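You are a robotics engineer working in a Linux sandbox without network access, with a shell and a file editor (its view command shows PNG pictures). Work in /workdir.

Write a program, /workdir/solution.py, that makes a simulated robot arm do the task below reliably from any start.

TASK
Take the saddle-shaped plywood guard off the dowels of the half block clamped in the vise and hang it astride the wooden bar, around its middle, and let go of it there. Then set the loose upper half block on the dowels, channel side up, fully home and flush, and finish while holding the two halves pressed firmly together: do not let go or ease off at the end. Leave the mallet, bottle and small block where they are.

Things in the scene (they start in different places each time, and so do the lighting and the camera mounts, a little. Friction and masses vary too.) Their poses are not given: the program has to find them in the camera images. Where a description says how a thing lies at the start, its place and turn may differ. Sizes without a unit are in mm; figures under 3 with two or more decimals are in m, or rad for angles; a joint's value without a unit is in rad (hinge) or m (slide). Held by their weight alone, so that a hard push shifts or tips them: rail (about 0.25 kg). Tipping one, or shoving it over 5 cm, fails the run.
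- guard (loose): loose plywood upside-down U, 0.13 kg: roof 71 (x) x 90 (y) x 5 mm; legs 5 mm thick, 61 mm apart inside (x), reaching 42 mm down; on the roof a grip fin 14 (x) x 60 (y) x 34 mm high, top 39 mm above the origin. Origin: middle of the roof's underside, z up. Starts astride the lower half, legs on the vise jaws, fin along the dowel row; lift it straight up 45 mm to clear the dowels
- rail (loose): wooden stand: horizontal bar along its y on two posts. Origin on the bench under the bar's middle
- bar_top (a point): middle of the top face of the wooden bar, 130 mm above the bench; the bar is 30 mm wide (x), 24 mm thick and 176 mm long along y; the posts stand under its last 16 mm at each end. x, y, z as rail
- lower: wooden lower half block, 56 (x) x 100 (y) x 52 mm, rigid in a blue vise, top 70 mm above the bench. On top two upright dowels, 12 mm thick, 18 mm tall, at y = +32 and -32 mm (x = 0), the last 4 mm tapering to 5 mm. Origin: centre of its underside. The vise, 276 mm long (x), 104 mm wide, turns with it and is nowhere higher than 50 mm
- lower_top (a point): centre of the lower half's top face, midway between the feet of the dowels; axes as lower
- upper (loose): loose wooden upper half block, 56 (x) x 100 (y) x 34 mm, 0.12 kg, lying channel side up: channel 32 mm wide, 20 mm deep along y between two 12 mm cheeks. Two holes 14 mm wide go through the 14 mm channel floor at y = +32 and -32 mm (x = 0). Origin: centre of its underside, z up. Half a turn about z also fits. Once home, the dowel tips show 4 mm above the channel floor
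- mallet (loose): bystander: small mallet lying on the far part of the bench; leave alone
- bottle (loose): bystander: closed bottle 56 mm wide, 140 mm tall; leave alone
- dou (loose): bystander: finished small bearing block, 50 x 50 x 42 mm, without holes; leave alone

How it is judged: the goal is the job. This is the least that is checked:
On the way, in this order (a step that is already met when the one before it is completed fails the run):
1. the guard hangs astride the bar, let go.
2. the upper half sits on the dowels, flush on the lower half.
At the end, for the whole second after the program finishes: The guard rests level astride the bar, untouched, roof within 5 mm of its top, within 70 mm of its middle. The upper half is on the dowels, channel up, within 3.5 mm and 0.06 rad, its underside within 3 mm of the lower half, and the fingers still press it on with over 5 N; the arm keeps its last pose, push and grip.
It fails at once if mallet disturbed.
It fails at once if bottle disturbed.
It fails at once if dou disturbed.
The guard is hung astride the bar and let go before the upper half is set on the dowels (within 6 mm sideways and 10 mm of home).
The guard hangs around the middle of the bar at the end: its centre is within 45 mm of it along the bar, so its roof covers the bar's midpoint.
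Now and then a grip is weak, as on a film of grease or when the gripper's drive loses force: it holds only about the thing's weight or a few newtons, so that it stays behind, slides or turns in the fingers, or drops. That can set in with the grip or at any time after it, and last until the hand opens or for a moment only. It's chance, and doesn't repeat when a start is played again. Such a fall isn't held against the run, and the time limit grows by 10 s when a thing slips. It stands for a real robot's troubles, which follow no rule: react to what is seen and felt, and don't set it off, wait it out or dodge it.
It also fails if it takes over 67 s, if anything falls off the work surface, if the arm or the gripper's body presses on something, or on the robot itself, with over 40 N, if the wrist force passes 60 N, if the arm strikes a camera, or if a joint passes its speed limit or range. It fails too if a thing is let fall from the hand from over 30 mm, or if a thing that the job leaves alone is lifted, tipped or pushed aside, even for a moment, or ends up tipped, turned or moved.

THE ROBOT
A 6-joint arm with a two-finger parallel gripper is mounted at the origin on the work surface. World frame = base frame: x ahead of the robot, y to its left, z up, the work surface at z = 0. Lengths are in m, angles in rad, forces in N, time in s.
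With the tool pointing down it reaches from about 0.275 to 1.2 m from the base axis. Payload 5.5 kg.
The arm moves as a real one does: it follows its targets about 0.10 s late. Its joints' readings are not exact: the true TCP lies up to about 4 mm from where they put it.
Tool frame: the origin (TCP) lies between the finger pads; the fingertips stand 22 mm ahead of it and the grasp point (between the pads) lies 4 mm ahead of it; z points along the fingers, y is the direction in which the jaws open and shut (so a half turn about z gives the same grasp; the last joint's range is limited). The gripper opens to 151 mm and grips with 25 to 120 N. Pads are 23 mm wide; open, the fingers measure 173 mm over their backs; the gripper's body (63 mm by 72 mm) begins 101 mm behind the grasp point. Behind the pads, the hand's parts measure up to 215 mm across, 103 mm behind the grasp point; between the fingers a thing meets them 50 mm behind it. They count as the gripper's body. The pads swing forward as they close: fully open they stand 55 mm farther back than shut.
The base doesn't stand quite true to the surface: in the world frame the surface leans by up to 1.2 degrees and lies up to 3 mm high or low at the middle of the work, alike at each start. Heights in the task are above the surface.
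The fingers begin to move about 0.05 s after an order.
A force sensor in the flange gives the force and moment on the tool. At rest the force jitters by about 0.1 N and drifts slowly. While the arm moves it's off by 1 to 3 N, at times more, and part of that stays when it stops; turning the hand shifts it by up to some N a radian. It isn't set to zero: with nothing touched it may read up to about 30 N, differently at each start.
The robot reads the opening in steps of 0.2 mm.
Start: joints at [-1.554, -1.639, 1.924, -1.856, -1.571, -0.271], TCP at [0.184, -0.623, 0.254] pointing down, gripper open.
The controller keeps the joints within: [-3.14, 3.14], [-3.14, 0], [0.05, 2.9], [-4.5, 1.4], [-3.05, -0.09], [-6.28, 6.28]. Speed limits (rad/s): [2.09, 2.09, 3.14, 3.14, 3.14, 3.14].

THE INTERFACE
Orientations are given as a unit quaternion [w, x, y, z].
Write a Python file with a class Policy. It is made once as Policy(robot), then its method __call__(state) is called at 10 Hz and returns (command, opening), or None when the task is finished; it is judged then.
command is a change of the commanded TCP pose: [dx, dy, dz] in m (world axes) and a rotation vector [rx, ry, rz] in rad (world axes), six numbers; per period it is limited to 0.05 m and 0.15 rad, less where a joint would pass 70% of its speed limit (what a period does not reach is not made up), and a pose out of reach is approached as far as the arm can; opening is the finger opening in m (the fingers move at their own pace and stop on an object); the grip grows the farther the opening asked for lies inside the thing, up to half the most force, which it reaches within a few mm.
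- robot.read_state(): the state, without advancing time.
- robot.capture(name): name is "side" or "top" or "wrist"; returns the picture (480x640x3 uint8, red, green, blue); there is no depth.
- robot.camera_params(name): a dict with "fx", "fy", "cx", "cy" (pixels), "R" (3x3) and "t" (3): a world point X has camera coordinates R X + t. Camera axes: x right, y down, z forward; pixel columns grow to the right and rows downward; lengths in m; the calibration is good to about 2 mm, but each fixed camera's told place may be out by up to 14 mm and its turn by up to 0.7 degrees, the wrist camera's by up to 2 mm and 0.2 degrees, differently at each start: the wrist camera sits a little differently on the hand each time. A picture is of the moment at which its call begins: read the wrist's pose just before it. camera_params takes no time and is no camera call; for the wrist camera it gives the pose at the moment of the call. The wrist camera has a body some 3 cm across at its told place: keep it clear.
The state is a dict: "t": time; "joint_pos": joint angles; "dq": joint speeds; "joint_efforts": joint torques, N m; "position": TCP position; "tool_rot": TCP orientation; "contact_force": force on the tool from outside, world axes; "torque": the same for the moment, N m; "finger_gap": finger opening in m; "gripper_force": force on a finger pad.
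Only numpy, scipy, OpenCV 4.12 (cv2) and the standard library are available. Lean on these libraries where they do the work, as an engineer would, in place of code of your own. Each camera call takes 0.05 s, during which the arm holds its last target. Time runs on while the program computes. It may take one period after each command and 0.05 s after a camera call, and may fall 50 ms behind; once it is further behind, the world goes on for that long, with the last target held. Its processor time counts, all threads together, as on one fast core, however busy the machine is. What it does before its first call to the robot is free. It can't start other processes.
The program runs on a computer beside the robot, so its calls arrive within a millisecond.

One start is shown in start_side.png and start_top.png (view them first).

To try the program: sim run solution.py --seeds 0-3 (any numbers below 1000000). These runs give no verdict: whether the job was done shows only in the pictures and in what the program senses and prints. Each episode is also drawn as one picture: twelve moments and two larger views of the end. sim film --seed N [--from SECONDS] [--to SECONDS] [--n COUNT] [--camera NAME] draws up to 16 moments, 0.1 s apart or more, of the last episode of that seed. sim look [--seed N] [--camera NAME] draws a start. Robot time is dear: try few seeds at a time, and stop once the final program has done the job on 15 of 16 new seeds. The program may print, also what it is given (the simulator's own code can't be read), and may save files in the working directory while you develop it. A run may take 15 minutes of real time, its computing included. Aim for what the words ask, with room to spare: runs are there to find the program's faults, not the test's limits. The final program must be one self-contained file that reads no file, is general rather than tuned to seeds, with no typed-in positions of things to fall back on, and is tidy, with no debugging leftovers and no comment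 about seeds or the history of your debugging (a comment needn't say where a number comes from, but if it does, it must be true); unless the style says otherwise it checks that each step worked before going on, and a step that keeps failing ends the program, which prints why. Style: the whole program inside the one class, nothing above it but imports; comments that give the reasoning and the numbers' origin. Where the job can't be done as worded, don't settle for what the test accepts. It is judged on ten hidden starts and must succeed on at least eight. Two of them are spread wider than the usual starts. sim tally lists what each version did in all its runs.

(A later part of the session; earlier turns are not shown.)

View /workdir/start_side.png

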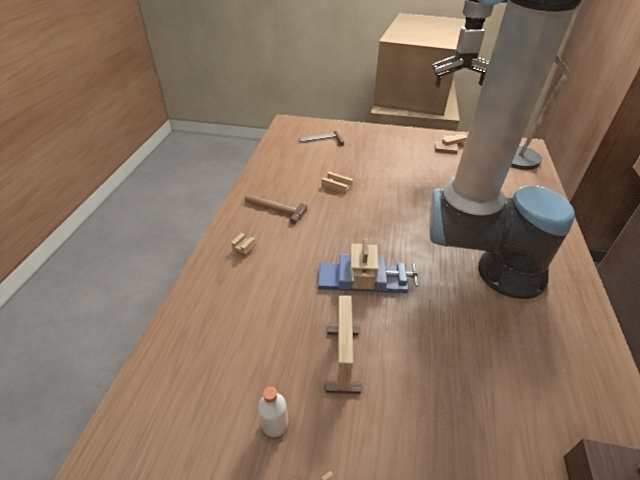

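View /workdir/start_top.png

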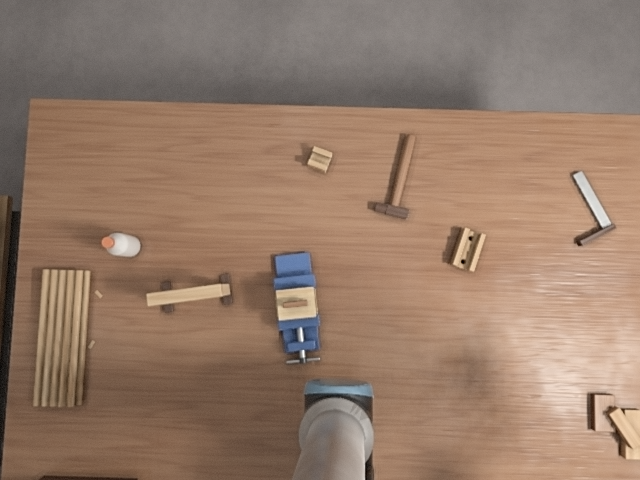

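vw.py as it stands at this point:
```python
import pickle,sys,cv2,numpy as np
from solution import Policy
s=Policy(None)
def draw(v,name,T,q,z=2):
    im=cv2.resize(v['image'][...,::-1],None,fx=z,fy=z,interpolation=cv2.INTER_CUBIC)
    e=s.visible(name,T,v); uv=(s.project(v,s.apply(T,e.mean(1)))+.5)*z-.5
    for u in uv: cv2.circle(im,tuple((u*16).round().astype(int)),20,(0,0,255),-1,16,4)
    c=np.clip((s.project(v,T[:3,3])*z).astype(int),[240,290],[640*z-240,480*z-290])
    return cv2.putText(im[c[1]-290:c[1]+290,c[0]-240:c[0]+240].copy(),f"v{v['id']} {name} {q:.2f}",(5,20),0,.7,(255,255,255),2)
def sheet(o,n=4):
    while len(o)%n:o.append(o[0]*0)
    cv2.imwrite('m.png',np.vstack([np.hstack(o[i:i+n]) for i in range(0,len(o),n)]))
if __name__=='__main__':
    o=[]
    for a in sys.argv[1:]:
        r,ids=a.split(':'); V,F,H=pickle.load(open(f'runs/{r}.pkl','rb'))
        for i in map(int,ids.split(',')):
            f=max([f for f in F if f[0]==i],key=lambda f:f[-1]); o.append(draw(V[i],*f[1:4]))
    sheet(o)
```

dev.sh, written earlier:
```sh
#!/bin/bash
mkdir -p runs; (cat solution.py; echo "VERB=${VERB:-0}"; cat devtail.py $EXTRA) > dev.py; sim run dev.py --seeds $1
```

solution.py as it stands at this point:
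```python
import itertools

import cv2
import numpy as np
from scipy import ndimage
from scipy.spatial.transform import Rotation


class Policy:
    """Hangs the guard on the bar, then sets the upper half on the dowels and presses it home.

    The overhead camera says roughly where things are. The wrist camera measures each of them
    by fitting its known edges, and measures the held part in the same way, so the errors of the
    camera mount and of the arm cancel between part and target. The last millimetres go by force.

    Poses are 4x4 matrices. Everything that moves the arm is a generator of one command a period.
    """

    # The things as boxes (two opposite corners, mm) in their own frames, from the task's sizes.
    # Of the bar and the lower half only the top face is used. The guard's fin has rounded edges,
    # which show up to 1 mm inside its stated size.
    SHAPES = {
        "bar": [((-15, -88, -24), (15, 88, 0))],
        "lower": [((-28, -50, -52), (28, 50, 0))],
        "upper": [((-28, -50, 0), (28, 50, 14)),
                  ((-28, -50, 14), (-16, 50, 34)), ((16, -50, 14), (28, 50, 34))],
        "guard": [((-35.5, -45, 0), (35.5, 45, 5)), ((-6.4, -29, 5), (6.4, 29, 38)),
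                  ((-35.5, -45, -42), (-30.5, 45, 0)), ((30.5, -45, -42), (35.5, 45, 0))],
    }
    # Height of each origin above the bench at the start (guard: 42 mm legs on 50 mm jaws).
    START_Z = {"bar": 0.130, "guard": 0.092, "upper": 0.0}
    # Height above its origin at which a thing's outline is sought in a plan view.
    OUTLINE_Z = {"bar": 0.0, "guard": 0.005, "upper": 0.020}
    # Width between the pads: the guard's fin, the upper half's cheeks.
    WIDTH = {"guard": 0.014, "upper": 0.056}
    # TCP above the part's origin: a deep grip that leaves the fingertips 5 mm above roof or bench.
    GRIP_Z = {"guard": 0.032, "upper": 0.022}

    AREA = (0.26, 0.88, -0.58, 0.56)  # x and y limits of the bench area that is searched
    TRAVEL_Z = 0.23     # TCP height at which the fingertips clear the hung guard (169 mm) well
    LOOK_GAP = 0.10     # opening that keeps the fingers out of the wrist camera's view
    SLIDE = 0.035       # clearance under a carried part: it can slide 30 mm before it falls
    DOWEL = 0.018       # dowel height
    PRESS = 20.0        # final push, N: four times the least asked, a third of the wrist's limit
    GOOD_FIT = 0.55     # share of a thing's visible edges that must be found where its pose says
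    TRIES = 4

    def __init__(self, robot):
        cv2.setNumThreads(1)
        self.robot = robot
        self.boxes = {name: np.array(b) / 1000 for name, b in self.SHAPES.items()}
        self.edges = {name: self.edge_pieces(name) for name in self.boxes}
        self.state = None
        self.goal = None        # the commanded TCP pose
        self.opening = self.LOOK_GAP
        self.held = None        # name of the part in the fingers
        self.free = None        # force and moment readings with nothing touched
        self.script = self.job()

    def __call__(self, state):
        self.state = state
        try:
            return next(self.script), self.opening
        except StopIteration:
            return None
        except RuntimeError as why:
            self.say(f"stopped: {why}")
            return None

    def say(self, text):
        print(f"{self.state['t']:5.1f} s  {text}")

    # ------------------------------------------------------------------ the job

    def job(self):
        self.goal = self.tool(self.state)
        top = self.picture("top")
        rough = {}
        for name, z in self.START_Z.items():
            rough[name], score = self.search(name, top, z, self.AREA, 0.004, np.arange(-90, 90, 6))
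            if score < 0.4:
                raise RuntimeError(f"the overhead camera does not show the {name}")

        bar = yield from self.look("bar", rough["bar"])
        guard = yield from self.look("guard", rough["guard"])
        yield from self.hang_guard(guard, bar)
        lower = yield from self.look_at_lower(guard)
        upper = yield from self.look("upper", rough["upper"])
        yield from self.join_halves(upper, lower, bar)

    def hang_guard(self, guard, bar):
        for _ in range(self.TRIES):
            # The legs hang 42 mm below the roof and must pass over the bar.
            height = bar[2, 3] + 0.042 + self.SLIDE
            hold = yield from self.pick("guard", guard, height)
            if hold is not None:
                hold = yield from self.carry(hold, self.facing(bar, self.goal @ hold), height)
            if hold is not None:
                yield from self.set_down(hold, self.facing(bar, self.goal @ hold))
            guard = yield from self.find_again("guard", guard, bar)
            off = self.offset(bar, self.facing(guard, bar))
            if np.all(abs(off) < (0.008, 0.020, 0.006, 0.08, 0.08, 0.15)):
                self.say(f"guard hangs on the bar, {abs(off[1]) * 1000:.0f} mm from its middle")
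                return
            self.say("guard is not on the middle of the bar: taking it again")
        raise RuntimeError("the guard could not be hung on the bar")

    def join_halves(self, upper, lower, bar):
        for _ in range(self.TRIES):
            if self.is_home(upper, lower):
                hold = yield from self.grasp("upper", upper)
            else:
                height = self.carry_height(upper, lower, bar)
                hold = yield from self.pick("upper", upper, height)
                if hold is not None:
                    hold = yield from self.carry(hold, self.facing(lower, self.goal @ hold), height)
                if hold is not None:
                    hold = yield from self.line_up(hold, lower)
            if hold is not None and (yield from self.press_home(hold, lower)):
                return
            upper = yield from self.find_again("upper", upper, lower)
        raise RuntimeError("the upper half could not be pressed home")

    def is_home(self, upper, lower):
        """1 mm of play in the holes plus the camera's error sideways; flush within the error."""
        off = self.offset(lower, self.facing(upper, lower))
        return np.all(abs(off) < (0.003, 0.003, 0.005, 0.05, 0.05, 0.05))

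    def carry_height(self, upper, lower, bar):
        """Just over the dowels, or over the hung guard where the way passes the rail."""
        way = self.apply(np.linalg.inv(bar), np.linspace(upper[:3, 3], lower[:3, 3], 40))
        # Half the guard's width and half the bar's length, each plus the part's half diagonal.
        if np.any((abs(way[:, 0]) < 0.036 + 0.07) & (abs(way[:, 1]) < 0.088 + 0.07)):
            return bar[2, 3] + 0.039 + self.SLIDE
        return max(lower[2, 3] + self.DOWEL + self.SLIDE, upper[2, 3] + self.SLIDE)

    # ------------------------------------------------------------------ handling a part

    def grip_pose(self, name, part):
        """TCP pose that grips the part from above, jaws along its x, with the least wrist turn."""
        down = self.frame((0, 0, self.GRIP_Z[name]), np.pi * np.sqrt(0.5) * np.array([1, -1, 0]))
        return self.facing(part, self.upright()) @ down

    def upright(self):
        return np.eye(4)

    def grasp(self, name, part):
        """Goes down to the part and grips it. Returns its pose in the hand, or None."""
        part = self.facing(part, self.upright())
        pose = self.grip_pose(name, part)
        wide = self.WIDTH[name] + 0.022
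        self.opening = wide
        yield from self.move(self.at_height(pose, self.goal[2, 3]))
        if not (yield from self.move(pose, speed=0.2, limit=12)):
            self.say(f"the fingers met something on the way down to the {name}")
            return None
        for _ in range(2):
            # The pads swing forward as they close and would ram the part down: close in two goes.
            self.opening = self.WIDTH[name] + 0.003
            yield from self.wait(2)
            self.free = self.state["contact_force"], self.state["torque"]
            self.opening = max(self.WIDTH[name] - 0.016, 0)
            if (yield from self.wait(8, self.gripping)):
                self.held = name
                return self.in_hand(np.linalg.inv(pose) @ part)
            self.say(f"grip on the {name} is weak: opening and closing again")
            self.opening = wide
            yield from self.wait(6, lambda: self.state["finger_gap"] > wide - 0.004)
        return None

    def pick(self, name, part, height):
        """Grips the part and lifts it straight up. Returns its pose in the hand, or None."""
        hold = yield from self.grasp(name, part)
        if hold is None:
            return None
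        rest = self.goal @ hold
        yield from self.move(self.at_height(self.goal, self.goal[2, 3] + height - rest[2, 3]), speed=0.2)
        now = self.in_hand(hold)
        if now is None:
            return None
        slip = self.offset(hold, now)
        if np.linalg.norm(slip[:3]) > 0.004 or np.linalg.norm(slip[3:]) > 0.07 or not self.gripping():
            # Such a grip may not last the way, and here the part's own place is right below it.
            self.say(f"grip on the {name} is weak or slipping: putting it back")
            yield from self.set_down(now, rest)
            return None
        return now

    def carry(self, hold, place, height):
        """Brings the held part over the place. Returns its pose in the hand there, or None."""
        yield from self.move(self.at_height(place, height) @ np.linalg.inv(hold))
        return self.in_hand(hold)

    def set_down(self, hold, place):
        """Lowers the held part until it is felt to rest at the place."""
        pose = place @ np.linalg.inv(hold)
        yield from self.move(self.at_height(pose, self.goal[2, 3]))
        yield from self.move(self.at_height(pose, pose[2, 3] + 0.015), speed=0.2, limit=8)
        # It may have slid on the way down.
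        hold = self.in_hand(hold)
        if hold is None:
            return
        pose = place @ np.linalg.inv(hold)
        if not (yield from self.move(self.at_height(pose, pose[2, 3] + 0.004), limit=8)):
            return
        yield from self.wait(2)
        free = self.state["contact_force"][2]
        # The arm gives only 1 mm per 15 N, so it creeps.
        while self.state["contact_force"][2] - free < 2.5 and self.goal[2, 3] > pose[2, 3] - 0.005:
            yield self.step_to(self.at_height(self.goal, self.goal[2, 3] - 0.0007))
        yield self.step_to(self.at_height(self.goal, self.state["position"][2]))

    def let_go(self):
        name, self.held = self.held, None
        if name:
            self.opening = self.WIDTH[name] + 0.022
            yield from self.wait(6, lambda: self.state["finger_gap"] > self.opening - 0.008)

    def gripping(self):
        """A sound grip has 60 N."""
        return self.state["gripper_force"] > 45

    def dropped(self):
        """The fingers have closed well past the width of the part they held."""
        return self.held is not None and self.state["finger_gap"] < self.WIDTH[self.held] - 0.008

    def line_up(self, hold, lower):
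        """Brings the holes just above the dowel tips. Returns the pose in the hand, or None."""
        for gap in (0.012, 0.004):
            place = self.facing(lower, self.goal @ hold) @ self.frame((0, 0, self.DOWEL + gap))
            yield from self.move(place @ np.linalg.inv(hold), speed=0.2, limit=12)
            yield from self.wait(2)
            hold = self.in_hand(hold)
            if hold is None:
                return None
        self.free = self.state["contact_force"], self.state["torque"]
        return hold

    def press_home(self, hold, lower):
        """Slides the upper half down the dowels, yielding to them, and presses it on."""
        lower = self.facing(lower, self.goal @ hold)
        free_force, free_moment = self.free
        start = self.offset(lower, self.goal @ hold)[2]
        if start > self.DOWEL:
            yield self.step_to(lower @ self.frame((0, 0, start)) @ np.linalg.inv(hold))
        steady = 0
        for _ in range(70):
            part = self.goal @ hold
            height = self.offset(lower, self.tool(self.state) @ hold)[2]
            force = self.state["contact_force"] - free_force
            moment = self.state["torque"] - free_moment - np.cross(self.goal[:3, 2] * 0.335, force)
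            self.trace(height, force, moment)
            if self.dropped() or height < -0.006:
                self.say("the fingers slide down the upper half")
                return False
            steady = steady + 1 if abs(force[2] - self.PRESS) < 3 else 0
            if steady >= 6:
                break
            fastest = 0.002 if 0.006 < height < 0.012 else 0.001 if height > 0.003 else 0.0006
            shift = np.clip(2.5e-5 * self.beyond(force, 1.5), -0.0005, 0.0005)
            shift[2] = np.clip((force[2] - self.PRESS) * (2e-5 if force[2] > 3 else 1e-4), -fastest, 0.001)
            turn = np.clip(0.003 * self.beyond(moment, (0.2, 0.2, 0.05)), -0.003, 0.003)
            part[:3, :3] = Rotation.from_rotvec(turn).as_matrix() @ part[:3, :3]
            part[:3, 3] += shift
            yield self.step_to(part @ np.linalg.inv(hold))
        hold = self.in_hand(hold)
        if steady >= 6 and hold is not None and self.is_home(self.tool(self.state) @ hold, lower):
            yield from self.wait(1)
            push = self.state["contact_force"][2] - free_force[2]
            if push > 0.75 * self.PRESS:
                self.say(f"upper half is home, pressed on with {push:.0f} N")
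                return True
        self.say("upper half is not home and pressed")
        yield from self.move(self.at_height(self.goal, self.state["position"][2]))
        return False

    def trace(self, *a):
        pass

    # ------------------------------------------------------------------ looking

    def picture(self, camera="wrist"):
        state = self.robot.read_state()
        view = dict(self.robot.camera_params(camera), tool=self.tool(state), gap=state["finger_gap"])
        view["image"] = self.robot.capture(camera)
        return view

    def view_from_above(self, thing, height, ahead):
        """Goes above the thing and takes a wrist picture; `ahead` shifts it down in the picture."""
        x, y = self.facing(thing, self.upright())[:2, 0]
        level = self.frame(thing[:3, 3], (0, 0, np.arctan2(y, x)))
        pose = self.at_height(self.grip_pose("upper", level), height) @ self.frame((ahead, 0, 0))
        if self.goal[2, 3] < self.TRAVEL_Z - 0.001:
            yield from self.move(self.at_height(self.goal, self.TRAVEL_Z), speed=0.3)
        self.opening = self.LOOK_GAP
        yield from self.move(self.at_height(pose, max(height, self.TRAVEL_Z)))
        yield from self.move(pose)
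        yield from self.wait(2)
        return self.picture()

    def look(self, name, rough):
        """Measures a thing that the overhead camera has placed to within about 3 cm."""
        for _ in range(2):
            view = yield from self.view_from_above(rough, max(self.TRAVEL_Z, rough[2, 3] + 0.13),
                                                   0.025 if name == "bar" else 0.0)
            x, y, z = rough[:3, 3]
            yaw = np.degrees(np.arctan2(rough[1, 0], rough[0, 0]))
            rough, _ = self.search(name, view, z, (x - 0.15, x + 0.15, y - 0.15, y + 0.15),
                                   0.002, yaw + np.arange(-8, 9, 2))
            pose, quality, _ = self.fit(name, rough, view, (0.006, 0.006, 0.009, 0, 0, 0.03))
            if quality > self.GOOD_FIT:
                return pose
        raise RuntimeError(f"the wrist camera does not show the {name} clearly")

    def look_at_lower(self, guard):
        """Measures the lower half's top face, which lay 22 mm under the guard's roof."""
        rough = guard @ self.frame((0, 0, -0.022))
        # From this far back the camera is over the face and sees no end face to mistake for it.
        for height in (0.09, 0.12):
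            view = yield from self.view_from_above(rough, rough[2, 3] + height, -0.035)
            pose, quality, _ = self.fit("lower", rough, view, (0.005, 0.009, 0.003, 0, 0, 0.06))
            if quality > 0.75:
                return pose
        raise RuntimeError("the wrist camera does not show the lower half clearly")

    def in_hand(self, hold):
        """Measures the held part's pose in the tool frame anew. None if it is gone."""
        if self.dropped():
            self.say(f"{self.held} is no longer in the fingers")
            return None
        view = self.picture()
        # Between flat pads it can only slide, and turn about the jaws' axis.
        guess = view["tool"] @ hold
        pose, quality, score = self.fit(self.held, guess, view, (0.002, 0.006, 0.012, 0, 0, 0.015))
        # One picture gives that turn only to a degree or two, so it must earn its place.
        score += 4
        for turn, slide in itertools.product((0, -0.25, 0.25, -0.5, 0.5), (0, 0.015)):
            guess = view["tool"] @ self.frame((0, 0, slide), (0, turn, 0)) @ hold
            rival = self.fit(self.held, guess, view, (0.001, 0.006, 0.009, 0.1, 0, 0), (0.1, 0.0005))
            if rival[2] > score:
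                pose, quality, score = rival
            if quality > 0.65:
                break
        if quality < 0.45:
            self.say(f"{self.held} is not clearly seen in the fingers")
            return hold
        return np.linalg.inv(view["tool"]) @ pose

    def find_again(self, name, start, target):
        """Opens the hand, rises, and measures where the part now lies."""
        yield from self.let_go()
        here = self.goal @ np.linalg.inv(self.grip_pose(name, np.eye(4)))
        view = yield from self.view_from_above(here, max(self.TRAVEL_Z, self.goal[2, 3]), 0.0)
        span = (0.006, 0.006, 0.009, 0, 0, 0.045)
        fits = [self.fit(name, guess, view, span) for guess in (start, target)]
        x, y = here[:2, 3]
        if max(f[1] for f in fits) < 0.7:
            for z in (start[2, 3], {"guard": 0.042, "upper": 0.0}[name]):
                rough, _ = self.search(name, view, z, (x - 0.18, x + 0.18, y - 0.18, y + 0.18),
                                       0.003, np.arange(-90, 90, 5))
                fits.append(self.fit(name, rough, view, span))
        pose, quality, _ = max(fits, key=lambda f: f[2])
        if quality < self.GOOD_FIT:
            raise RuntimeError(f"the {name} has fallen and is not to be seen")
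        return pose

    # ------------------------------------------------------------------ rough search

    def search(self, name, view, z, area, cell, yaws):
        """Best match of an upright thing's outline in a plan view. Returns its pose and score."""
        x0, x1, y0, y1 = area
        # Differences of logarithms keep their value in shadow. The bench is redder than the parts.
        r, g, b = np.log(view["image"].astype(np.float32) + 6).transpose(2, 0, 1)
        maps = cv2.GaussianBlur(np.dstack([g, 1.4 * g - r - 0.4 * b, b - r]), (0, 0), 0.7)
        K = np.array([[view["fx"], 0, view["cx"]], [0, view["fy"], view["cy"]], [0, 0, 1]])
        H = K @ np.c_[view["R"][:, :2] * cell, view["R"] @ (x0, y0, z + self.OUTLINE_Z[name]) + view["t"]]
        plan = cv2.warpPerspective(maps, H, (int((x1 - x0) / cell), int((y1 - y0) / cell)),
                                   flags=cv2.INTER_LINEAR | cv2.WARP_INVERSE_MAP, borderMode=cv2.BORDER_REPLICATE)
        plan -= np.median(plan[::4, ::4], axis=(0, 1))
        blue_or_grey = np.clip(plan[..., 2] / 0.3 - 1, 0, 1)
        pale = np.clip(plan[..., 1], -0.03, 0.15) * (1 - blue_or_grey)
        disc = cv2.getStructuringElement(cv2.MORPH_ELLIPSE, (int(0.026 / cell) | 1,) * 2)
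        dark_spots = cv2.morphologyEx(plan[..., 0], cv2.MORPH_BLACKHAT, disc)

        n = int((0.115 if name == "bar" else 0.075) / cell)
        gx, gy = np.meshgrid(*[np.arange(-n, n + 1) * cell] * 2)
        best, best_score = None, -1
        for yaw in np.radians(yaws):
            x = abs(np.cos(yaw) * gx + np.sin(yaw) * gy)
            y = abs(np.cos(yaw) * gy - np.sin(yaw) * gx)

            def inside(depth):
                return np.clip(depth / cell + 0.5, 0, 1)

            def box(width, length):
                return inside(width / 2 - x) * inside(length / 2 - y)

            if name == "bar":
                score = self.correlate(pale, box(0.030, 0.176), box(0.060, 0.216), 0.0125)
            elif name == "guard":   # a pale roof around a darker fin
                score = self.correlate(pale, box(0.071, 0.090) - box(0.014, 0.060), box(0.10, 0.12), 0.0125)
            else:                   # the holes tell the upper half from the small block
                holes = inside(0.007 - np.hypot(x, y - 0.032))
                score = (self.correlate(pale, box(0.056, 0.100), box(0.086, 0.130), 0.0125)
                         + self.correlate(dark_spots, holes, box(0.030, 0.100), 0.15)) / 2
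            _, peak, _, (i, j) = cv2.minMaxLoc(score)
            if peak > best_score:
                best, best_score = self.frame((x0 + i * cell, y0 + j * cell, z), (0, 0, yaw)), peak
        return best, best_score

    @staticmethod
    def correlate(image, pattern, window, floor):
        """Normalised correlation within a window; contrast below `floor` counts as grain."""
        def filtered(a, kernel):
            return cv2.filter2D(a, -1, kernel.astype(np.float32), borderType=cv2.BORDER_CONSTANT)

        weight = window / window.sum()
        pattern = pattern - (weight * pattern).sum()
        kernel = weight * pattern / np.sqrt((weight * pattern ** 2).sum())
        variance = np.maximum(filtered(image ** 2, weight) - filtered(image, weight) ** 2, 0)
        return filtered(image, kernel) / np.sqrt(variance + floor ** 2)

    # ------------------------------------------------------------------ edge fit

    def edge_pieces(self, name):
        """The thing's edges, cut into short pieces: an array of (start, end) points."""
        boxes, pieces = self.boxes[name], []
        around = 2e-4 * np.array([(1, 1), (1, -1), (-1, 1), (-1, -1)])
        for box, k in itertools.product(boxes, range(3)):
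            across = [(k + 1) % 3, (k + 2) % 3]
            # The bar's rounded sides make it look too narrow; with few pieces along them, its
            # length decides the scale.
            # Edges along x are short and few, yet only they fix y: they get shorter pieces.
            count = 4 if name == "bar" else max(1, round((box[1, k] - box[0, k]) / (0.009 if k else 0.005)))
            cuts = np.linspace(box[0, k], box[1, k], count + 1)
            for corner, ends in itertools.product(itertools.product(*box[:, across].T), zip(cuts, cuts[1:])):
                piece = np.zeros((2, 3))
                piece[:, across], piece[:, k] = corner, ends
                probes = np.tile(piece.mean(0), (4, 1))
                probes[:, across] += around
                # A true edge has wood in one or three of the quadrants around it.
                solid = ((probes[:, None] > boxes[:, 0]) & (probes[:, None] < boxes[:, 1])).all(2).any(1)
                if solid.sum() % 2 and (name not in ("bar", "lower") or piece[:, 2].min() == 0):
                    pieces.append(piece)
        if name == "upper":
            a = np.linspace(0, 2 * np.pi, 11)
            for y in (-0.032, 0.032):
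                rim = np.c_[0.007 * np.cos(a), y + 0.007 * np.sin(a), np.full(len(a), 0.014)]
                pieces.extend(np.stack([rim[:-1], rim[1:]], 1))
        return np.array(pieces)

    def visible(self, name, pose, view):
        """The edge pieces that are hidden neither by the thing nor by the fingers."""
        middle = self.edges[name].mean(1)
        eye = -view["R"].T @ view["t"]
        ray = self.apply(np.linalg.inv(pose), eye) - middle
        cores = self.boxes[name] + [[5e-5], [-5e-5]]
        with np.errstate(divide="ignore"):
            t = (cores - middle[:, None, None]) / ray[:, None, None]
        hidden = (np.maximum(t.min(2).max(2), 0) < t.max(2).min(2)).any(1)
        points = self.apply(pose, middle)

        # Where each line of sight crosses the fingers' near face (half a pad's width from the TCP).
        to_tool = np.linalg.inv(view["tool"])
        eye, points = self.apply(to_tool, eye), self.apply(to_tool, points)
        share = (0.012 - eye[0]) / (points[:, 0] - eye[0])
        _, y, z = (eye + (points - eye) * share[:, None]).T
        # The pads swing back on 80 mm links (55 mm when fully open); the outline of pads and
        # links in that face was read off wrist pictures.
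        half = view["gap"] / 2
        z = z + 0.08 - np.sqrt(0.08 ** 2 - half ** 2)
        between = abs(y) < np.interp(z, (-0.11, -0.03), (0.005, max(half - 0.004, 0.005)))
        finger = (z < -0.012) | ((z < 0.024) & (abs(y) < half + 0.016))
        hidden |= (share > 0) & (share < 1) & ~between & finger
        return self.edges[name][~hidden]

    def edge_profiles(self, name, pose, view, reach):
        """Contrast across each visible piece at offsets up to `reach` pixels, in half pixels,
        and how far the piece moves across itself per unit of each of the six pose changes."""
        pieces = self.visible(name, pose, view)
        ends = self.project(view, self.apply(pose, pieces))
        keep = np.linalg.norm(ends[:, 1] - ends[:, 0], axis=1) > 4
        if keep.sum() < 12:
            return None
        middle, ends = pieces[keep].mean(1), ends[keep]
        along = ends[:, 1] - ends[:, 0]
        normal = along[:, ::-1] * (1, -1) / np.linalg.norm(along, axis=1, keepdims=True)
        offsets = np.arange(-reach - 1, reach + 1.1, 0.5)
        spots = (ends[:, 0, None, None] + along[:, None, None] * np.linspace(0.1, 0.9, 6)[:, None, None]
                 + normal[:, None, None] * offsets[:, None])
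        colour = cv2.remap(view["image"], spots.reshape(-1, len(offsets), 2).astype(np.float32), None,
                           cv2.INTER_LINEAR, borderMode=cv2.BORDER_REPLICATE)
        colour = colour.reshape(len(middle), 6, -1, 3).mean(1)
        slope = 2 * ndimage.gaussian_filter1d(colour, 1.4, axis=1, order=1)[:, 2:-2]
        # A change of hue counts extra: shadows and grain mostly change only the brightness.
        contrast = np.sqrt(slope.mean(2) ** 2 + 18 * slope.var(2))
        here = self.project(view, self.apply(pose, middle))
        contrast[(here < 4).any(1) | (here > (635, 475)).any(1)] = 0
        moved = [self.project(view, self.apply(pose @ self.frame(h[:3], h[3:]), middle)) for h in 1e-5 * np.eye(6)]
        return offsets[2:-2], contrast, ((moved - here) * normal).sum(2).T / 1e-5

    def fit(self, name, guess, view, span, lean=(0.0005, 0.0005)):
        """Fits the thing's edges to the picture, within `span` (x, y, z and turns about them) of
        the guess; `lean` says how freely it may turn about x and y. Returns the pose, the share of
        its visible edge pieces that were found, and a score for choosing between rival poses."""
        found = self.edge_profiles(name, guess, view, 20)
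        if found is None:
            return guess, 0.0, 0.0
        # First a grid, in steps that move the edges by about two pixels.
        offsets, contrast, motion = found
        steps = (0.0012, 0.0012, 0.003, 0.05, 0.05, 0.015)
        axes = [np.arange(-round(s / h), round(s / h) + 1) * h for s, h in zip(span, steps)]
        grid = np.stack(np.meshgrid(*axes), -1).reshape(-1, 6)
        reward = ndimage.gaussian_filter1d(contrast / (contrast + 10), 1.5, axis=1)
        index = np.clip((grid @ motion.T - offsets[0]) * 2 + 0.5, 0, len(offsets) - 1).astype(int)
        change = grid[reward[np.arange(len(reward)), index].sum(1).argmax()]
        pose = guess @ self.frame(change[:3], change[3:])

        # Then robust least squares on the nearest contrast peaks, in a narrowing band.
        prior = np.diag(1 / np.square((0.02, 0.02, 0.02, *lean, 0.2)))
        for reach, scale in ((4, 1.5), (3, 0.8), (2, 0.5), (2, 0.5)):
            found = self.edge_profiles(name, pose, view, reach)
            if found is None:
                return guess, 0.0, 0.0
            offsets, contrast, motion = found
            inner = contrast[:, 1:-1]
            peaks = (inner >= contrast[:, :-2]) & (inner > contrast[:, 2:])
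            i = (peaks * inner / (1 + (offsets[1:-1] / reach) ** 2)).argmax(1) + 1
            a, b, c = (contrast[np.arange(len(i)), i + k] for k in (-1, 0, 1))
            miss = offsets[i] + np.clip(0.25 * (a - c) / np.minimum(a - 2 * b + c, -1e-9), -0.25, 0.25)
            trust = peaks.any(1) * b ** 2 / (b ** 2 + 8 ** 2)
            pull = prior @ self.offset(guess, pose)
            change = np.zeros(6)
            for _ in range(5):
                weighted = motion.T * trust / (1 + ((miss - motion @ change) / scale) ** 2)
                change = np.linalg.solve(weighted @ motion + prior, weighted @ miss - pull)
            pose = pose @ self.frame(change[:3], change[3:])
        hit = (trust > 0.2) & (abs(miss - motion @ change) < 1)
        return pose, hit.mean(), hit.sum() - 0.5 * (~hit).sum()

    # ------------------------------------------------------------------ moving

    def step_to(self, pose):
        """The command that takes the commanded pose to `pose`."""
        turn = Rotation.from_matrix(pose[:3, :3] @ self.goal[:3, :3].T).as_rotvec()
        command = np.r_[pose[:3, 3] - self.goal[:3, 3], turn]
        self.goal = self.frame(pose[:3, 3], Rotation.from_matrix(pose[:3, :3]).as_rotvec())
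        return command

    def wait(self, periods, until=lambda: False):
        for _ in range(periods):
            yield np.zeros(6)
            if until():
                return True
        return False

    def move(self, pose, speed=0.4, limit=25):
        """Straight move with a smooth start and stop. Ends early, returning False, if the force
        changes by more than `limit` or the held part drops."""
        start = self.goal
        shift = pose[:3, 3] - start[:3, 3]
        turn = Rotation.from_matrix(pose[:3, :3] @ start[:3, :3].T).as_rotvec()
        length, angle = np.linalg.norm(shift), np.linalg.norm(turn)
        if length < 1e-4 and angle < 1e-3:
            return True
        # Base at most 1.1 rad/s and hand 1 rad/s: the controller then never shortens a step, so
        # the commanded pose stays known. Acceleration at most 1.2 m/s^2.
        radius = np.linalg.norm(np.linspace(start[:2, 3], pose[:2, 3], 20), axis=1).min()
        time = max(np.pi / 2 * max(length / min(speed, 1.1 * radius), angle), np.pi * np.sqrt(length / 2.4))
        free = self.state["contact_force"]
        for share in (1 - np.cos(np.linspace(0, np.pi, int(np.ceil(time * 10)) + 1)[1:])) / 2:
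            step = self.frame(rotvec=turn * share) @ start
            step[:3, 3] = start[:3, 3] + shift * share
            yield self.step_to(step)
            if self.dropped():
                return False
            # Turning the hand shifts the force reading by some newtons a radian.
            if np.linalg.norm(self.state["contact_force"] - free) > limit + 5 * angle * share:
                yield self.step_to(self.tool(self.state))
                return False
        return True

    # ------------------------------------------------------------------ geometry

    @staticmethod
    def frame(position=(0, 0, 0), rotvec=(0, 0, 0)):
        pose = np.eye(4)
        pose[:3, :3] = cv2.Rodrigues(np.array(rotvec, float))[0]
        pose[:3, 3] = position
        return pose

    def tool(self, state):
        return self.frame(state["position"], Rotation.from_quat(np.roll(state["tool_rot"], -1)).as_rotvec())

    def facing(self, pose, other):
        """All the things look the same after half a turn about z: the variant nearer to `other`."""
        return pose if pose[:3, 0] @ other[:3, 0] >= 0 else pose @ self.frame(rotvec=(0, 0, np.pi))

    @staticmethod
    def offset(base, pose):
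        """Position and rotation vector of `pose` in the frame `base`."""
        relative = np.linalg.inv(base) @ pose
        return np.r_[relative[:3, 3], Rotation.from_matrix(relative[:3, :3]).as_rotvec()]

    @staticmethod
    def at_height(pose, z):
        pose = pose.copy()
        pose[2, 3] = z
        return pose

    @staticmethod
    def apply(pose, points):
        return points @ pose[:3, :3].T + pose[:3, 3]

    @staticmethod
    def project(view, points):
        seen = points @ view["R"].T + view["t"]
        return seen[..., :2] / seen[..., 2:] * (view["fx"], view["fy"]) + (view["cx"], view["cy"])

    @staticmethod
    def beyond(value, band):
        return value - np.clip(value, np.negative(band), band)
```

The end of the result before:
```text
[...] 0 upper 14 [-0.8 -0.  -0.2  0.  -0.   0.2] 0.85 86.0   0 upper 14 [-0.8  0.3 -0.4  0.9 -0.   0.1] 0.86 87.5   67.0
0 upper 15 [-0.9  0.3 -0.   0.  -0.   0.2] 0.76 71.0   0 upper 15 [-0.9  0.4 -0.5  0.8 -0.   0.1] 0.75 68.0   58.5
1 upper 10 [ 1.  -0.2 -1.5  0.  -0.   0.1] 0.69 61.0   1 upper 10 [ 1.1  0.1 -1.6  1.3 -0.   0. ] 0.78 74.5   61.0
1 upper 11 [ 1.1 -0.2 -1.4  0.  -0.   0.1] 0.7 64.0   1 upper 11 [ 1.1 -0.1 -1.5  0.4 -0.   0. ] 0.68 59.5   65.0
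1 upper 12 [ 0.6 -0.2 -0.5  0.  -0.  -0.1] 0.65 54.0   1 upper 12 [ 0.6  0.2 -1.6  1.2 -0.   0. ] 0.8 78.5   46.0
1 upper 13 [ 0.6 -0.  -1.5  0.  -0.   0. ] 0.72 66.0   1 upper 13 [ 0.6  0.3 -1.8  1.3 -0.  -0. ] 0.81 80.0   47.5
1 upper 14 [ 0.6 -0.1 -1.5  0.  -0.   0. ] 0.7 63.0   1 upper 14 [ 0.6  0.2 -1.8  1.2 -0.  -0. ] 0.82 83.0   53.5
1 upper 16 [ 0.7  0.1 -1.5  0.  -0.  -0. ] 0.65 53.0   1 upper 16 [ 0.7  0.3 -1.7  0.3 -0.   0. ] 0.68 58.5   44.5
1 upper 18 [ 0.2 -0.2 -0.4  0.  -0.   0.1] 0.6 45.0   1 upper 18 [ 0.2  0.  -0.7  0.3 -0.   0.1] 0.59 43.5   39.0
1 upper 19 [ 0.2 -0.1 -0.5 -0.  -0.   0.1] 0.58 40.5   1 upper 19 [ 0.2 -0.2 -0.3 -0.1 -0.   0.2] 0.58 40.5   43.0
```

```bash
cd /workdir; cat > t3.py <<'E'
from vw import *
o=[]
for r,i in ((0,5),(1,6)):
    V,F,H=pickle.load(open(f'runs/{r}.pkl','rb')); name='guard'
    hold=np.linalg.inv(s.grip_pose(name,np.eye(4)))
    T,q,sc=s.fit(name,V[i]['tool']@hold,V[i],(0.002, 0.006, 0.012, 0, 0, 0.015)); o.append(draw(V[i],name,T,sc))
    T,q,sc=max((s.fit(name,V[i]['tool']@s.frame((0,0,d),(0,t,0))@hold,V[i],(0.002, 0.006, 0.009, 0.1, 0, 0),(.1,.0005)) for t in (-.5,-.25,.25,.5) for d in (0,.015)),key=lambda f:f[2]); o.append(draw(V[i],name,T,sc)); print(s.offset(V[i]['tool']@hold,T))
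sheet(o)
E
python3 t3.py
```

View /workdir/m.png

```text
[-0.00070276  0.00032513 -0.00687826 -0.09937043  0.00013849  0.00109288]
[ 7.97652797e-04  6.18823754e-05 -1.81340826e-03 -9.12617609e-03
  7.55724006e-04  4.28062161e-03]
```

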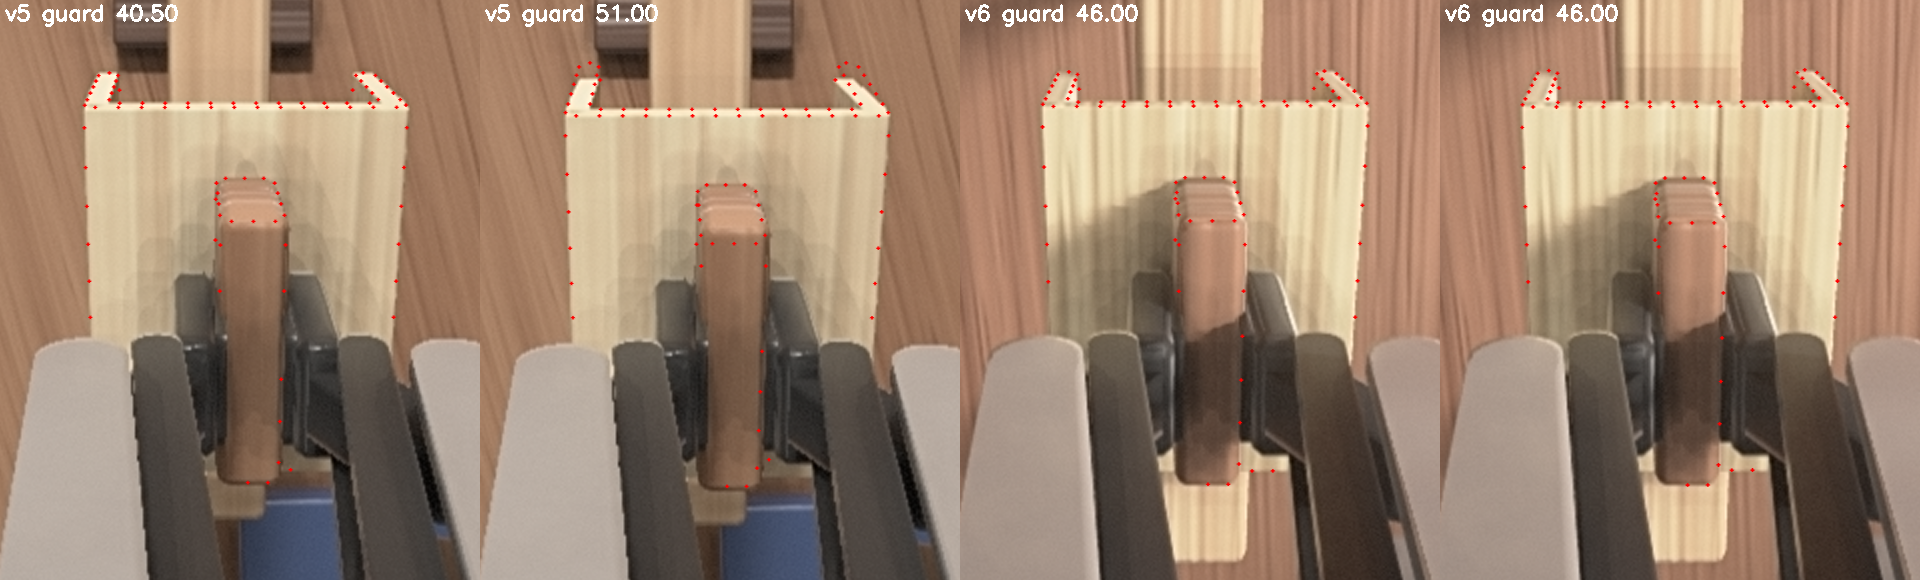

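```bash
cd /workdir; python3 - <<'E'
s=open('solution.py').read()
a=s.index("        guess = view[\"tool\"] @ hold\n"); b=s.index("    def find_again")
s=s[:a]+'''        pose, quality, score = self.fit(self.held, view["tool"] @ hold, view, (0.002, 0.006, 0.012, 0, 0, 0.015))
        if self.hold_quality is None:
            self.hold_quality = quality
        # One picture gives that turn poorly, so it is sought only when the fit has got worse.
        for turn, slide in itertools.product((0, -0.2, 0.2, -0.4, 0.4), (0, 0.015)):
            if quality > self.hold_quality - 0.12:
                break
            guess = view["tool"] @ self.frame((0, 0, slide), (0, turn, 0)) @ hold
            rival = self.fit(self.held, guess, view, (0.001, 0.006, 0.009, 0.1, 0, 0), (0.1, 0.0005))
            if rival[2] > score + 5:
                pose, quality, score = rival
        if quality < 0.4:
            self.say(f"{self.held} is not clearly seen in the fingers")
            return hold
        return np.linalg.inv(view["tool"]) @ pose

'''+s[b:]
s=s.replace("                self.held = name\n","                self.held, self.hold_quality = name, None\n")
s=s.replace("        self.free = None ","        self.hold_quality = None  # how well it fitted the picture when it was gripped\n        self.free = None ")
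open('solution.py','w').write(s)
E
./dev.sh 3-8
```

```text
seed 3: ran (31.07 s, 0.77 s of it while the program computed)
  peaks (forces smoothed over 0.04 s; joint_speed as a share of its limit): {'wrist_N': 18.1, 'joint_speed': 0.45}
  printed:
      4.3 s    v1 bar [601.2 175.8 135.9   0.   -0.  -12.2] q=0.94
      6.5 s    v2 guard [ 520.2 -323.7   91.9    0.     0.     2.1] q=0.72
      7.9 s    v3 inhand guard d=[-0.   0.5 -1.4 -0.   0.  -0.1] at [ 520.2 -323.4   90.7   -0.    -0.     1.9] q=0.79 n=1 gf=50
      9.0 s    v4 inhand guard d=[-0.  -0.1  0.2 -0.  -0.   0. ] at [ 520.3 -323.5  209.1   -0.    -0.     1.9] q=0.83 n=1 gf=60
     11.0 s    v5 inhand guard d=[ 0.1  0.2 -1.2 -0.   0.   0.1] at [600.6 171.7 211.6   0.    0.  -11.9] q=0.76 n=1 gf=60
     11.8 s    v6 inhand guard d=[ 0.  -0.1  0.8 -0.   0.   0. ] at [600.8 175.7 156.6  -0.    0.1 -12.2] q=0.76 n=1 gf=60
     14.4 s    v7 guard [600.9 175.5 134.    0.    0.  -11.9] q=0.68
     14.4 s  guard hangs on the bar, 0 mm from its middle
     17.4 s    v8 lower [ 520.  -325.5   69.2    0.    -0.     2.4] q=1.00
     19.5 s    v9 upper [474.1  45.2   2.2   0.   -0.  -36.2] q=0.87
     21.8 s    v10 inhand upper d=[-0.3  0.  -0.3  0.  -0.   0.4] at [474.1  45.3   2.1  -0.   -0.  -35.8] q=0.68 n=1 gf=63
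     23.5 s    v11 inhand upper d=[ 0.  -0.1  0.1 -0.  -0.  -0. ] at [474.   45.2 207.6  -0.   -0.  -35.8] q=0.70 n=1 gf=63
     25.1 s    v12 inhand upper d=[ 0.  -0.  -0.   0.  -0.  -0.2] at [ 519.3 -319.9  209.8    0.     0.     1.6] q=0.74 n=1 gf=63
     26.2 s    v13 inhand upper d=[ 0.   0.   0.1  0.  -0.  -0. ] at [ 519.9 -325.4   99.2    0.     0.     2.4] q=0.76 n=1 gf=63
     26.7 s    v14 inhand upper d=[-0.   0.  -0.1  0.  -0.  -0. ] at [ 519.9 -325.4   91.1    0.     0.     2.4] q=0.75 n=1 gf=63
     29.6 s    v15 inhand upper d=[-0.  -0.  -0.1  0.  -0.   0. ] at [ 520.5 -326.2   70.    -0.2   -0.2    2.5] q=0.67 n=1 gf=65
     29.8 s  upper half is home, pressed on with 18 N
    weak []
    log 5
seed 4: ran (26.78 s, 0.88 s of it while the program computed)
  peaks (forces smoothed over 0.04 s; joint_speed as a share of its limit): {'wrist_N': 17.55, 'joint_speed': 0.34}
  printed:
      2.6 s    v1 bar [ 528.4 -351.9  130.1    0.     0.   -11.9] q=0.69
      4.5 s    v2 guard [671.4   0.2  93.9   0.   -0.  -13.5] q=0.85
      6.0 s    v3 inhand guard d=[-0.1  0.7 -2.2  0.  -0.   0.2] at [671.7   0.8  91.9  -0.   -0.  -13.3] q=0.63 n=1 gf=52
      7.1 s    v4 inhand guard d=[ 0.  -0.1  0.5  0.  -0.  -0. ] at [671.7   0.8 203.9  -0.   -0.  -13.4] q=0.80 n=1 gf=60
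      8.6 s    v5 inhand guard d=[ 0.   0.3 -1.9 -0.   0.   0.1] at [ 530.6 -346.3  205.1    0.     0.   -11.9] q=0.68 n=1 gf=60
      9.3 s    v6 inhand guard d=[-0.   0.1 -0.2 -0.   0.   0.1] at [ 528.1 -351.6  151.9    0.     0.   -11.9] q=0.71 n=1 gf=60
     12.2 s    v7 guard [ 527.7 -352.3  126.8    0.     0.   -11.7] q=0.66
     12.2 s    v7 guard [ 525.5 -349.9  110.7    0.    -0.   -11.7] q=0.59
     12.2 s  guard hangs on the bar, 0 mm from its middle
     15.0 s    v8 lower [670.   -2.6  69.8   0.   -0.  -14.6] q=1.00
     16.7 s    v9 upper [627.2 198.5   0.8  -0.   -0.  -23.7] q=0.77
     19.1 s    v10 inhand upper d=[ 0.   0.1 -1.1  0.  -0.  -0.3] at [627.5 198.6  -0.   -0.   -0.  -24.1] q=0.68 n=1 gf=64
     20.1 s    v11 inhand upper d=[ 0. -0. -0.  0. -0.  0.] at [627.6 198.6 118.8   0.   -0.  -24. ] q=0.68 n=1 gf=63
     21.2 s    v12 inhand upper d=[-0.3 -0.1  0.4  0.  -0.   0.3] at [668.2   4.1 123.1  -0.    0.  -14.6] q=0.72 n=1 gf=63
     21.8 s    v13 inhand upper d=[ 0.   0.   0.2  0.  -0.   0. ] at [669.8  -2.6  99.9   0.    0.  -14.6] q=0.65 n=1 gf=63
     22.3 s    v14 inhand upper d=[-0.   0.  -0.3  0.  -0.  -0. ] at [669.8  -2.5  91.5   0.    0.  -14.6] q=0.70 n=1 gf=63
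     25.3 s    v15 inhand upper d=[ 0.  -0.2  1.5  0.  -0.   0.1] at [670.6  -3.   71.   -0.   -0.1 -14.5] q=0.65 n=1 gf=65
     25.5 s  upper half is home, pressed on with 18 N
    weak []
    log 2
seed 5: ran (30.77 s, 0.67 s of it while the program computed)
  peaks (forces smoothed over 0.04 s; joint_speed as a share of its limit): {'wrist_N': 17.94, 'joint_speed': 0.41}
  printed:
      3.4 s    v1 bar [507.4 -73.1 134.2   0.   -0.  -16. ] q=0.81
      5.2 s    v2 guard [415.7 259.4  94.    0.   -0.   -7.9] q=0.92
      6.5 s    v3 inhand guard d=[-0.8  0.5 -1.7  0.  -0.   0.1] at [415.2 260.1  92.6   0.   -0.   -7.8] q=0.66 n=1 gf=52
      7.6 s    v4 inhand guard d=[-0.1  0.  -0.3  0.  -0.   0.1] at [415.1 260.2 207.    0.   -0.   -7.7] q=0.73 n=1 gf=60
      9.0 s    v5 inhand guard d=[ 0.  -0.  -0.1  0.  -0.  -0.1] at [505.8 -67.3 211.    0.    0.  -16. ] q=0.70 n=1 gf=60
      9.8 s    v6 inhand guard d=[ 0.  0.  0.  0. -0.  0.] at [507.1 -73.  154.4   0.    0.  -16. ] q=0.71 n=1 gf=60
     12.7 s    v7 guard [506.4 -73.1 129.6   0.   -0.  -16. ] q=0.78
     12.7 s  guard hangs on the bar, 0 mm from its middle
     15.1 s    v8 lower [414.3 257.1  70.8   0.   -0.   -7.7] q=1.00
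     18.4 s    v9 upper [ 486.3 -344.5   -1.4    0.    -0.    -9.5] q=0.83
     20.8 s    v10 inhand upper d=[-0.9  0.6 -1.7  0.  -0.  -0. ] at [ 485.7 -344.    -2.8   -0.    -0.    -9.6] q=0.68 n=1 gf=64
     22.5 s    v11 inhand upper d=[ 0.  -0.1  0.3  0.  -0.  -0. ] at [ 485.6 -343.8  206.    -0.    -0.    -9.6] q=0.68 n=1 gf=63
     25.0 s    v12 inhand upper d=[-0.1  0.  -0.4  0.  -0.   0.1] at [414.5 253.5 207.7   0.    0.   -7.6] q=0.69 n=1 gf=63
     26.1 s    v13 inhand upper d=[ 0.   0.  -0.1  0.  -0.   0.1] at [414.1 257.1 100.5  -0.    0.   -7.6] q=0.71 n=1 gf=63
     26.6 s    v14 inhand upper d=[ 0.  -0.   0.1  0.  -0.  -0.1] at [414.1 257.   92.8  -0.    0.   -7.7] q=0.72 n=1 gf=63
     29.3 s    v15 inhand upper d=[ 0.1 -0.   0.4  0.  -0.  -0.1] at [415.  257.2  71.7   0.   -0.2  -7.8] q=0.58 n=1 gf=65
     29.5 s  upper half is home, pressed on with 18 N
    weak []
    log 4
seed 6: ran (30.8 s, 0.7 s of it while the program computed)
  peaks (forces smoothed over 0.04 s; joint_speed as a share of its limit): {'wrist_N': 17.48, 'joint_speed': 0.41}
  printed:
      3.7 s    v1 bar [466.4  53.  133.7  -0.    0.   -6.2] q=0.81
      5.3 s    v2 guard [553.3 362.9  97.8   0.   -0.   -5.1] q=0.68
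      6.8 s    v3 inhand guard d=[-0.5  0.5 -1.6  0.   0.   0.2] at [553.  363.4  96.5   0.   -0.   -4.9] q=0.68 n=1 gf=49
      7.8 s    v4 inhand guard d=[-0.  -0.1 -0.1  0.   0.   0.1] at [553.1 363.4 206.1   0.   -0.   -4.8] q=0.68 n=1 gf=60
      9.1 s    v5 inhand guard d=[ 0.   0.1 -0.5  0.   0.  -0.1] at [468.2  59.3 210.1  -0.    0.   -6.3] q=0.64 n=1 gf=60
      9.8 s    v6 inhand guard d=[-0.   0.1 -0.2  0.   0.  -0.1] at [466.1  53.1 153.6   0.    0.1  -6.3] q=0.64 n=1 gf=60
     12.5 s    v7 guard [465.7  52.7 132.5   0.   -0.   -5.7] q=0.73
     12.5 s  guard hangs on the bar, 0 mm from its middle
     14.8 s    v8 lower [552.5 361.2  74.7   0.   -0.   -4.6] q=0.98
     18.0 s    v9 upper [ 648.7 -170.1    3.2    0.     0.    43.5] q=0.80
     20.3 s    v10 inhand upper d=[-0.9  0.4 -1.7 -0.  -0.   0.1] at [ 648.  -170.6    1.8   -0.    -0.    43.6] q=0.72 n=1 gf=64
     22.1 s    v11 inhand upper d=[ 0. -0. -0. -0. -0.  0.] at [ 647.9 -170.5  205.3   -0.    -0.    43.6] q=0.70 n=1 gf=63
     24.3 s    v12 inhand upper d=[-0.2  0.  -0.4 -0.  -0.   0.2] at [552.9 357.4 207.1   0.    0.   -4. ] q=0.83 n=1 gf=63
     25.4 s    v13 inhand upper d=[-0.1  0.1 -0.3 -0.  -0.   0. ] at [552.2 361.2 104.3  -0.    0.   -4.5] q=0.83 n=1 gf=63
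     25.9 s    v14 inhand upper d=[-0.  -0.  -0.2 -0.  -0.  -0. ] at [552.3 361.1  96.4  -0.    0.   -4.6] q=0.83 n=1 gf=63
     29.4 s    v15 inhand upper d=[ 0.1 -0.   1.   0.  -0.  -0. ] at [553.  361.3  74.9   0.5  -0.1  -4.5] q=0.70 n=1 gf=65
     29.5 s  upper half is home, pressed on with 18 N
    weak []
    log 3
seed 7: ran (32.32 s, 0.77 s of it while the program computed)
  peaks (forces smoothed over 0.04 s; joint_speed as a share of its limit): {'wrist_N': 9.65, 'joint_speed': 0.33}
  printed:
      3.0 s    v1 bar [ 587.6 -338.   135.7    0.     0.    10.2] q=0.75
      5.7 s    v2 guard [482.4 236.6  96.    0.   -0.   -8.4] q=0.78
      7.1 s    v3 inhand guard d=[ 0.5  0.4 -1.8  0.  -0.   0.1] at [483.1 237.   94.5   0.   -0.   -8.3] q=0.75 n=1 gf=50
      8.2 s    v4 inhand guard d=[-0.2  0.  -0.3  0.  -0.   0.2] at [483.  237.  208.5   0.   -0.   -8.1] q=0.76 n=1 gf=60
     10.5 s    v5 inhand guard d=[-0.1  0.1 -0.5  0.  -0.  -0.1] at [ 586.7 -334.2  212.     0.     0.    10. ] q=0.71 n=1 gf=60
     11.3 s    v6 inhand guard d=[-0.   0.  -0.1  0.  -0.  -0. ] at [ 587.3 -337.8  155.6    0.     0.    10.2] q=0.73 n=1 gf=60
     14.2 s    v7 guard [ 586.7 -338.3  129.4    0.    -0.    10.4] q=0.74
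     14.2 s  guard is not on the middle of the bar: taking it again
     15.3 s    v8 inhand guard d=[ 0.3  0.1 -1.   0.   0.   0.1] at [ 587.  -338.2  128.6   -0.    -0.    10.5] q=0.64 n=1 gf=51
     16.0 s    v9 inhand guard d=[-0.1 -0.  -0.  -0.   0.   0.2] at [ 587.  -338.3  207.3   -0.    -0.    10.7] q=0.68 n=1 gf=60
     16.2 s    v10 inhand guard d=[ 0.  -0.  -0.  -0.   0.  -0.1] at [ 587.2 -338.1  212.4   -0.    -0.    10.5] q=0.64 n=1 gf=60
     16.9 s    v11 inhand guard d=[-0.1  0.  -0.1 -0.  -0.   0.1] at [ 587.3 -337.8  155.6    0.     0.    10.3] q=0.71 n=1 gf=60
     19.9 s    v12 guard [ 586.7 -338.3  129.4    0.    -0.    10.4] q=0.73
     19.9 s    v12 guard [ 586.7 -338.3  129.5    0.    -0.    10.4] q=0.73
     19.9 s  guard is not on the middle of the bar: taking it again
     20.9 s    v13 inhand guard d=[ 0.2  0.1 -1.1  0.   0.   0.1] at [ 587.  -338.3  128.6   -0.    -0.    10.6] q=0.67 n=1 gf=51
     21.7 s    v14 inhand guard d=[-0.1 -0.1  0.1 -0.   0.   0.1] at [ 587.1 -338.4  207.4   -0.    -0.    10.7] q=0.67 n=1 gf=60
     21.8 s    v15 inhand guard d=[-0.  -0.   0.1 -0.   0.   0. ] at [ 587.2 -338.2  212.5   -0.    -0.    10.6] q=0.67 n=1 gf=60
     22.5 s    v16 inhand guard d=[ 0.   0.  -0.1 -0.   0.  -0. ] at [ 587.4 -337.8  155.6    0.     0.    10.2] q=0.64 n=1 gf=60
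     25.4 s    v17 guard [ 586.7 -338.2  129.4    0.    -0.    10.5] q=0.73
     25.4 s    v17 guard [ 586.7 -338.2  129.4    0.    -0.    10.5] q=0.73
     25.4 s  guard is not on the middle of the bar: taking it again
     26.5 s    v18 inhand guard d=[ 0.2  0.1 -1.   0.   0.   0.2] at [ 587.  -338.2  128.6   -0.    -0.    10.7] q=0.64 n=1 gf=51
     27.2 s    v19 inhand guard d=[-0.1 -0.1  0.1 -0.   0.   0.1] at [ 587.1 -338.4  207.4   -0.    -0.    10.7] q=0.67 n=1 gf=60
     27.4 s    v20 inhand guard d=[ 0. -0.  0. -0.  0.  0.] at [ 587.2 -338.2  212.5   -0.    -0.    10.6] q=0.68 n=1 gf=60
     28.0 s    v21 inhand guard d=[-0.   0.  -0.2 -0.   0.   0. ] at [ 587.3 -337.7  155.6    0.     0.    10.2] q=0.67 n=1 gf=60
     31.0 s    v22 guard [ 586.7 -338.2  129.4    0.    -0.    10.5] q=0.72
     31.0 s    v22 guard [ 586.7 -338.2  129.4    0.    -0.    10.5] q=0.72
     31.0 s  guard is not on the middle of the bar: taking it again
     31.0 s  stopped: the guard could not be hung on the bar
    weak []
    log 6
seed 8: ran (30.27 s, 0.77 s of it while the program computed)
  peaks (forces smoothed over 0.04 s; joint_speed as a share of its limit): {'wrist_N': 17.53, 'joint_speed': 0.53}
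  printed:
      5.7 s    v1 bar [384.6 382.  126.5  -0.    0.   -5. ] q=1.00
      7.1 s    v2 guard [500.5  83.2  94.4   0.   -0.    9. ] q=0.80
      8.6 s    v3 inhand guard d=[ 0.4  0.4 -1.2  0.   0.  -0. ] at [501.   83.7  93.4  -0.   -0.    9. ] q=0.65 n=1 gf=51
      9.5 s    v4 inhand guard d=[-0.2 -0.   0.3  0.  -0.   0.4] at [500.9  83.6 199.4  -0.   -0.    9.4] q=0.77 n=1 gf=60
     10.8 s    v5 inhand guard d=[-0.1 -0.1  0.4  0.   0.  -0.3] at [386.7 375.9 203.8   0.    0.   -5. ] q=0.71 n=1 gf=22
     11.6 s    v6 inhand guard d=[-0.   0.1 -0.2  0.   0.   0.1] at [384.3 381.9 146.5  -0.    0.   -5. ] q=0.72 n=1 gf=22
     14.1 s    v7 guard [385.  381.9 132.2   0.   -0.   -5. ] q=0.71
     14.1 s  guard hangs on the bar, 0 mm from its middle
     16.1 s    v8 lower [501.7  81.1  71.7   0.   -0.    9.5] q=1.00
     19.2 s    v9 upper [ 562.3 -220.1    0.9    0.    -0.   -71.7] q=0.80
     21.6 s    v10 inhand upper d=[-0.1 -0.1 -1.   0.  -0.  -0. ] at [ 562.3 -220.3    0.2   -0.    -0.   -71.7] q=0.66 n=1 gf=63
     22.6 s    v11 inhand upper d=[ 0.   0.2 -0.3  0.  -0.   0.1] at [ 562.5 -220.2  120.3   -0.    -0.   -71.6] q=0.56 n=1 gf=63
     25.0 s    v12 inhand upper d=[ 0.3  0.3  0.2  0.  -0.  -0. ] at [502.3  79.6 124.7   0.    0.    8.9] q=0.70 n=1 gf=63
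     25.6 s    v13 inhand upper d=[ 0.  -0.2  0.5  0.  -0.  -0.1] at [501.6  81.  102.1   0.    0.    9.4] q=0.73 n=1 gf=63
     26.1 s    v14 inhand upper d=[-0.  0. -0.  0. -0. -0.] at [501.5  81.2  93.6   0.    0.    9.5] q=0.74 n=1 gf=63
     28.8 s    v15 inhand upper d=[-0.1  0.  -0.2  0.  -0.   0.1] at [502.5  80.9  72.7  -0.2  -0.2   9.6] q=0.68 n=1 gf=65
     29.0 s  upper half is home, pressed on with 18 N
    weak [(9.8, 28), (10.2, 22), (10.6, 22), (11.0, 22), (11.4, 22), (11.8, 22), (12.2, 22), (12.7, 22), (13.1, 19)]
    log 7
seed 3 drawn, picture: /workdir/pics/film_11_3.png
seed 4 drawn, picture: /workdir/pics/film_11_4.png
seed 5 drawn, picture: /workdir/pics/film_11_5.png
seed 6 drawn, picture: /workdir/pics/film_11_6.png
seed 7 drawn, picture: /workdir/pics/film_11_7.png
seed 8 drawn, picture: /workdir/pics/film_11_8.png
6 run
```

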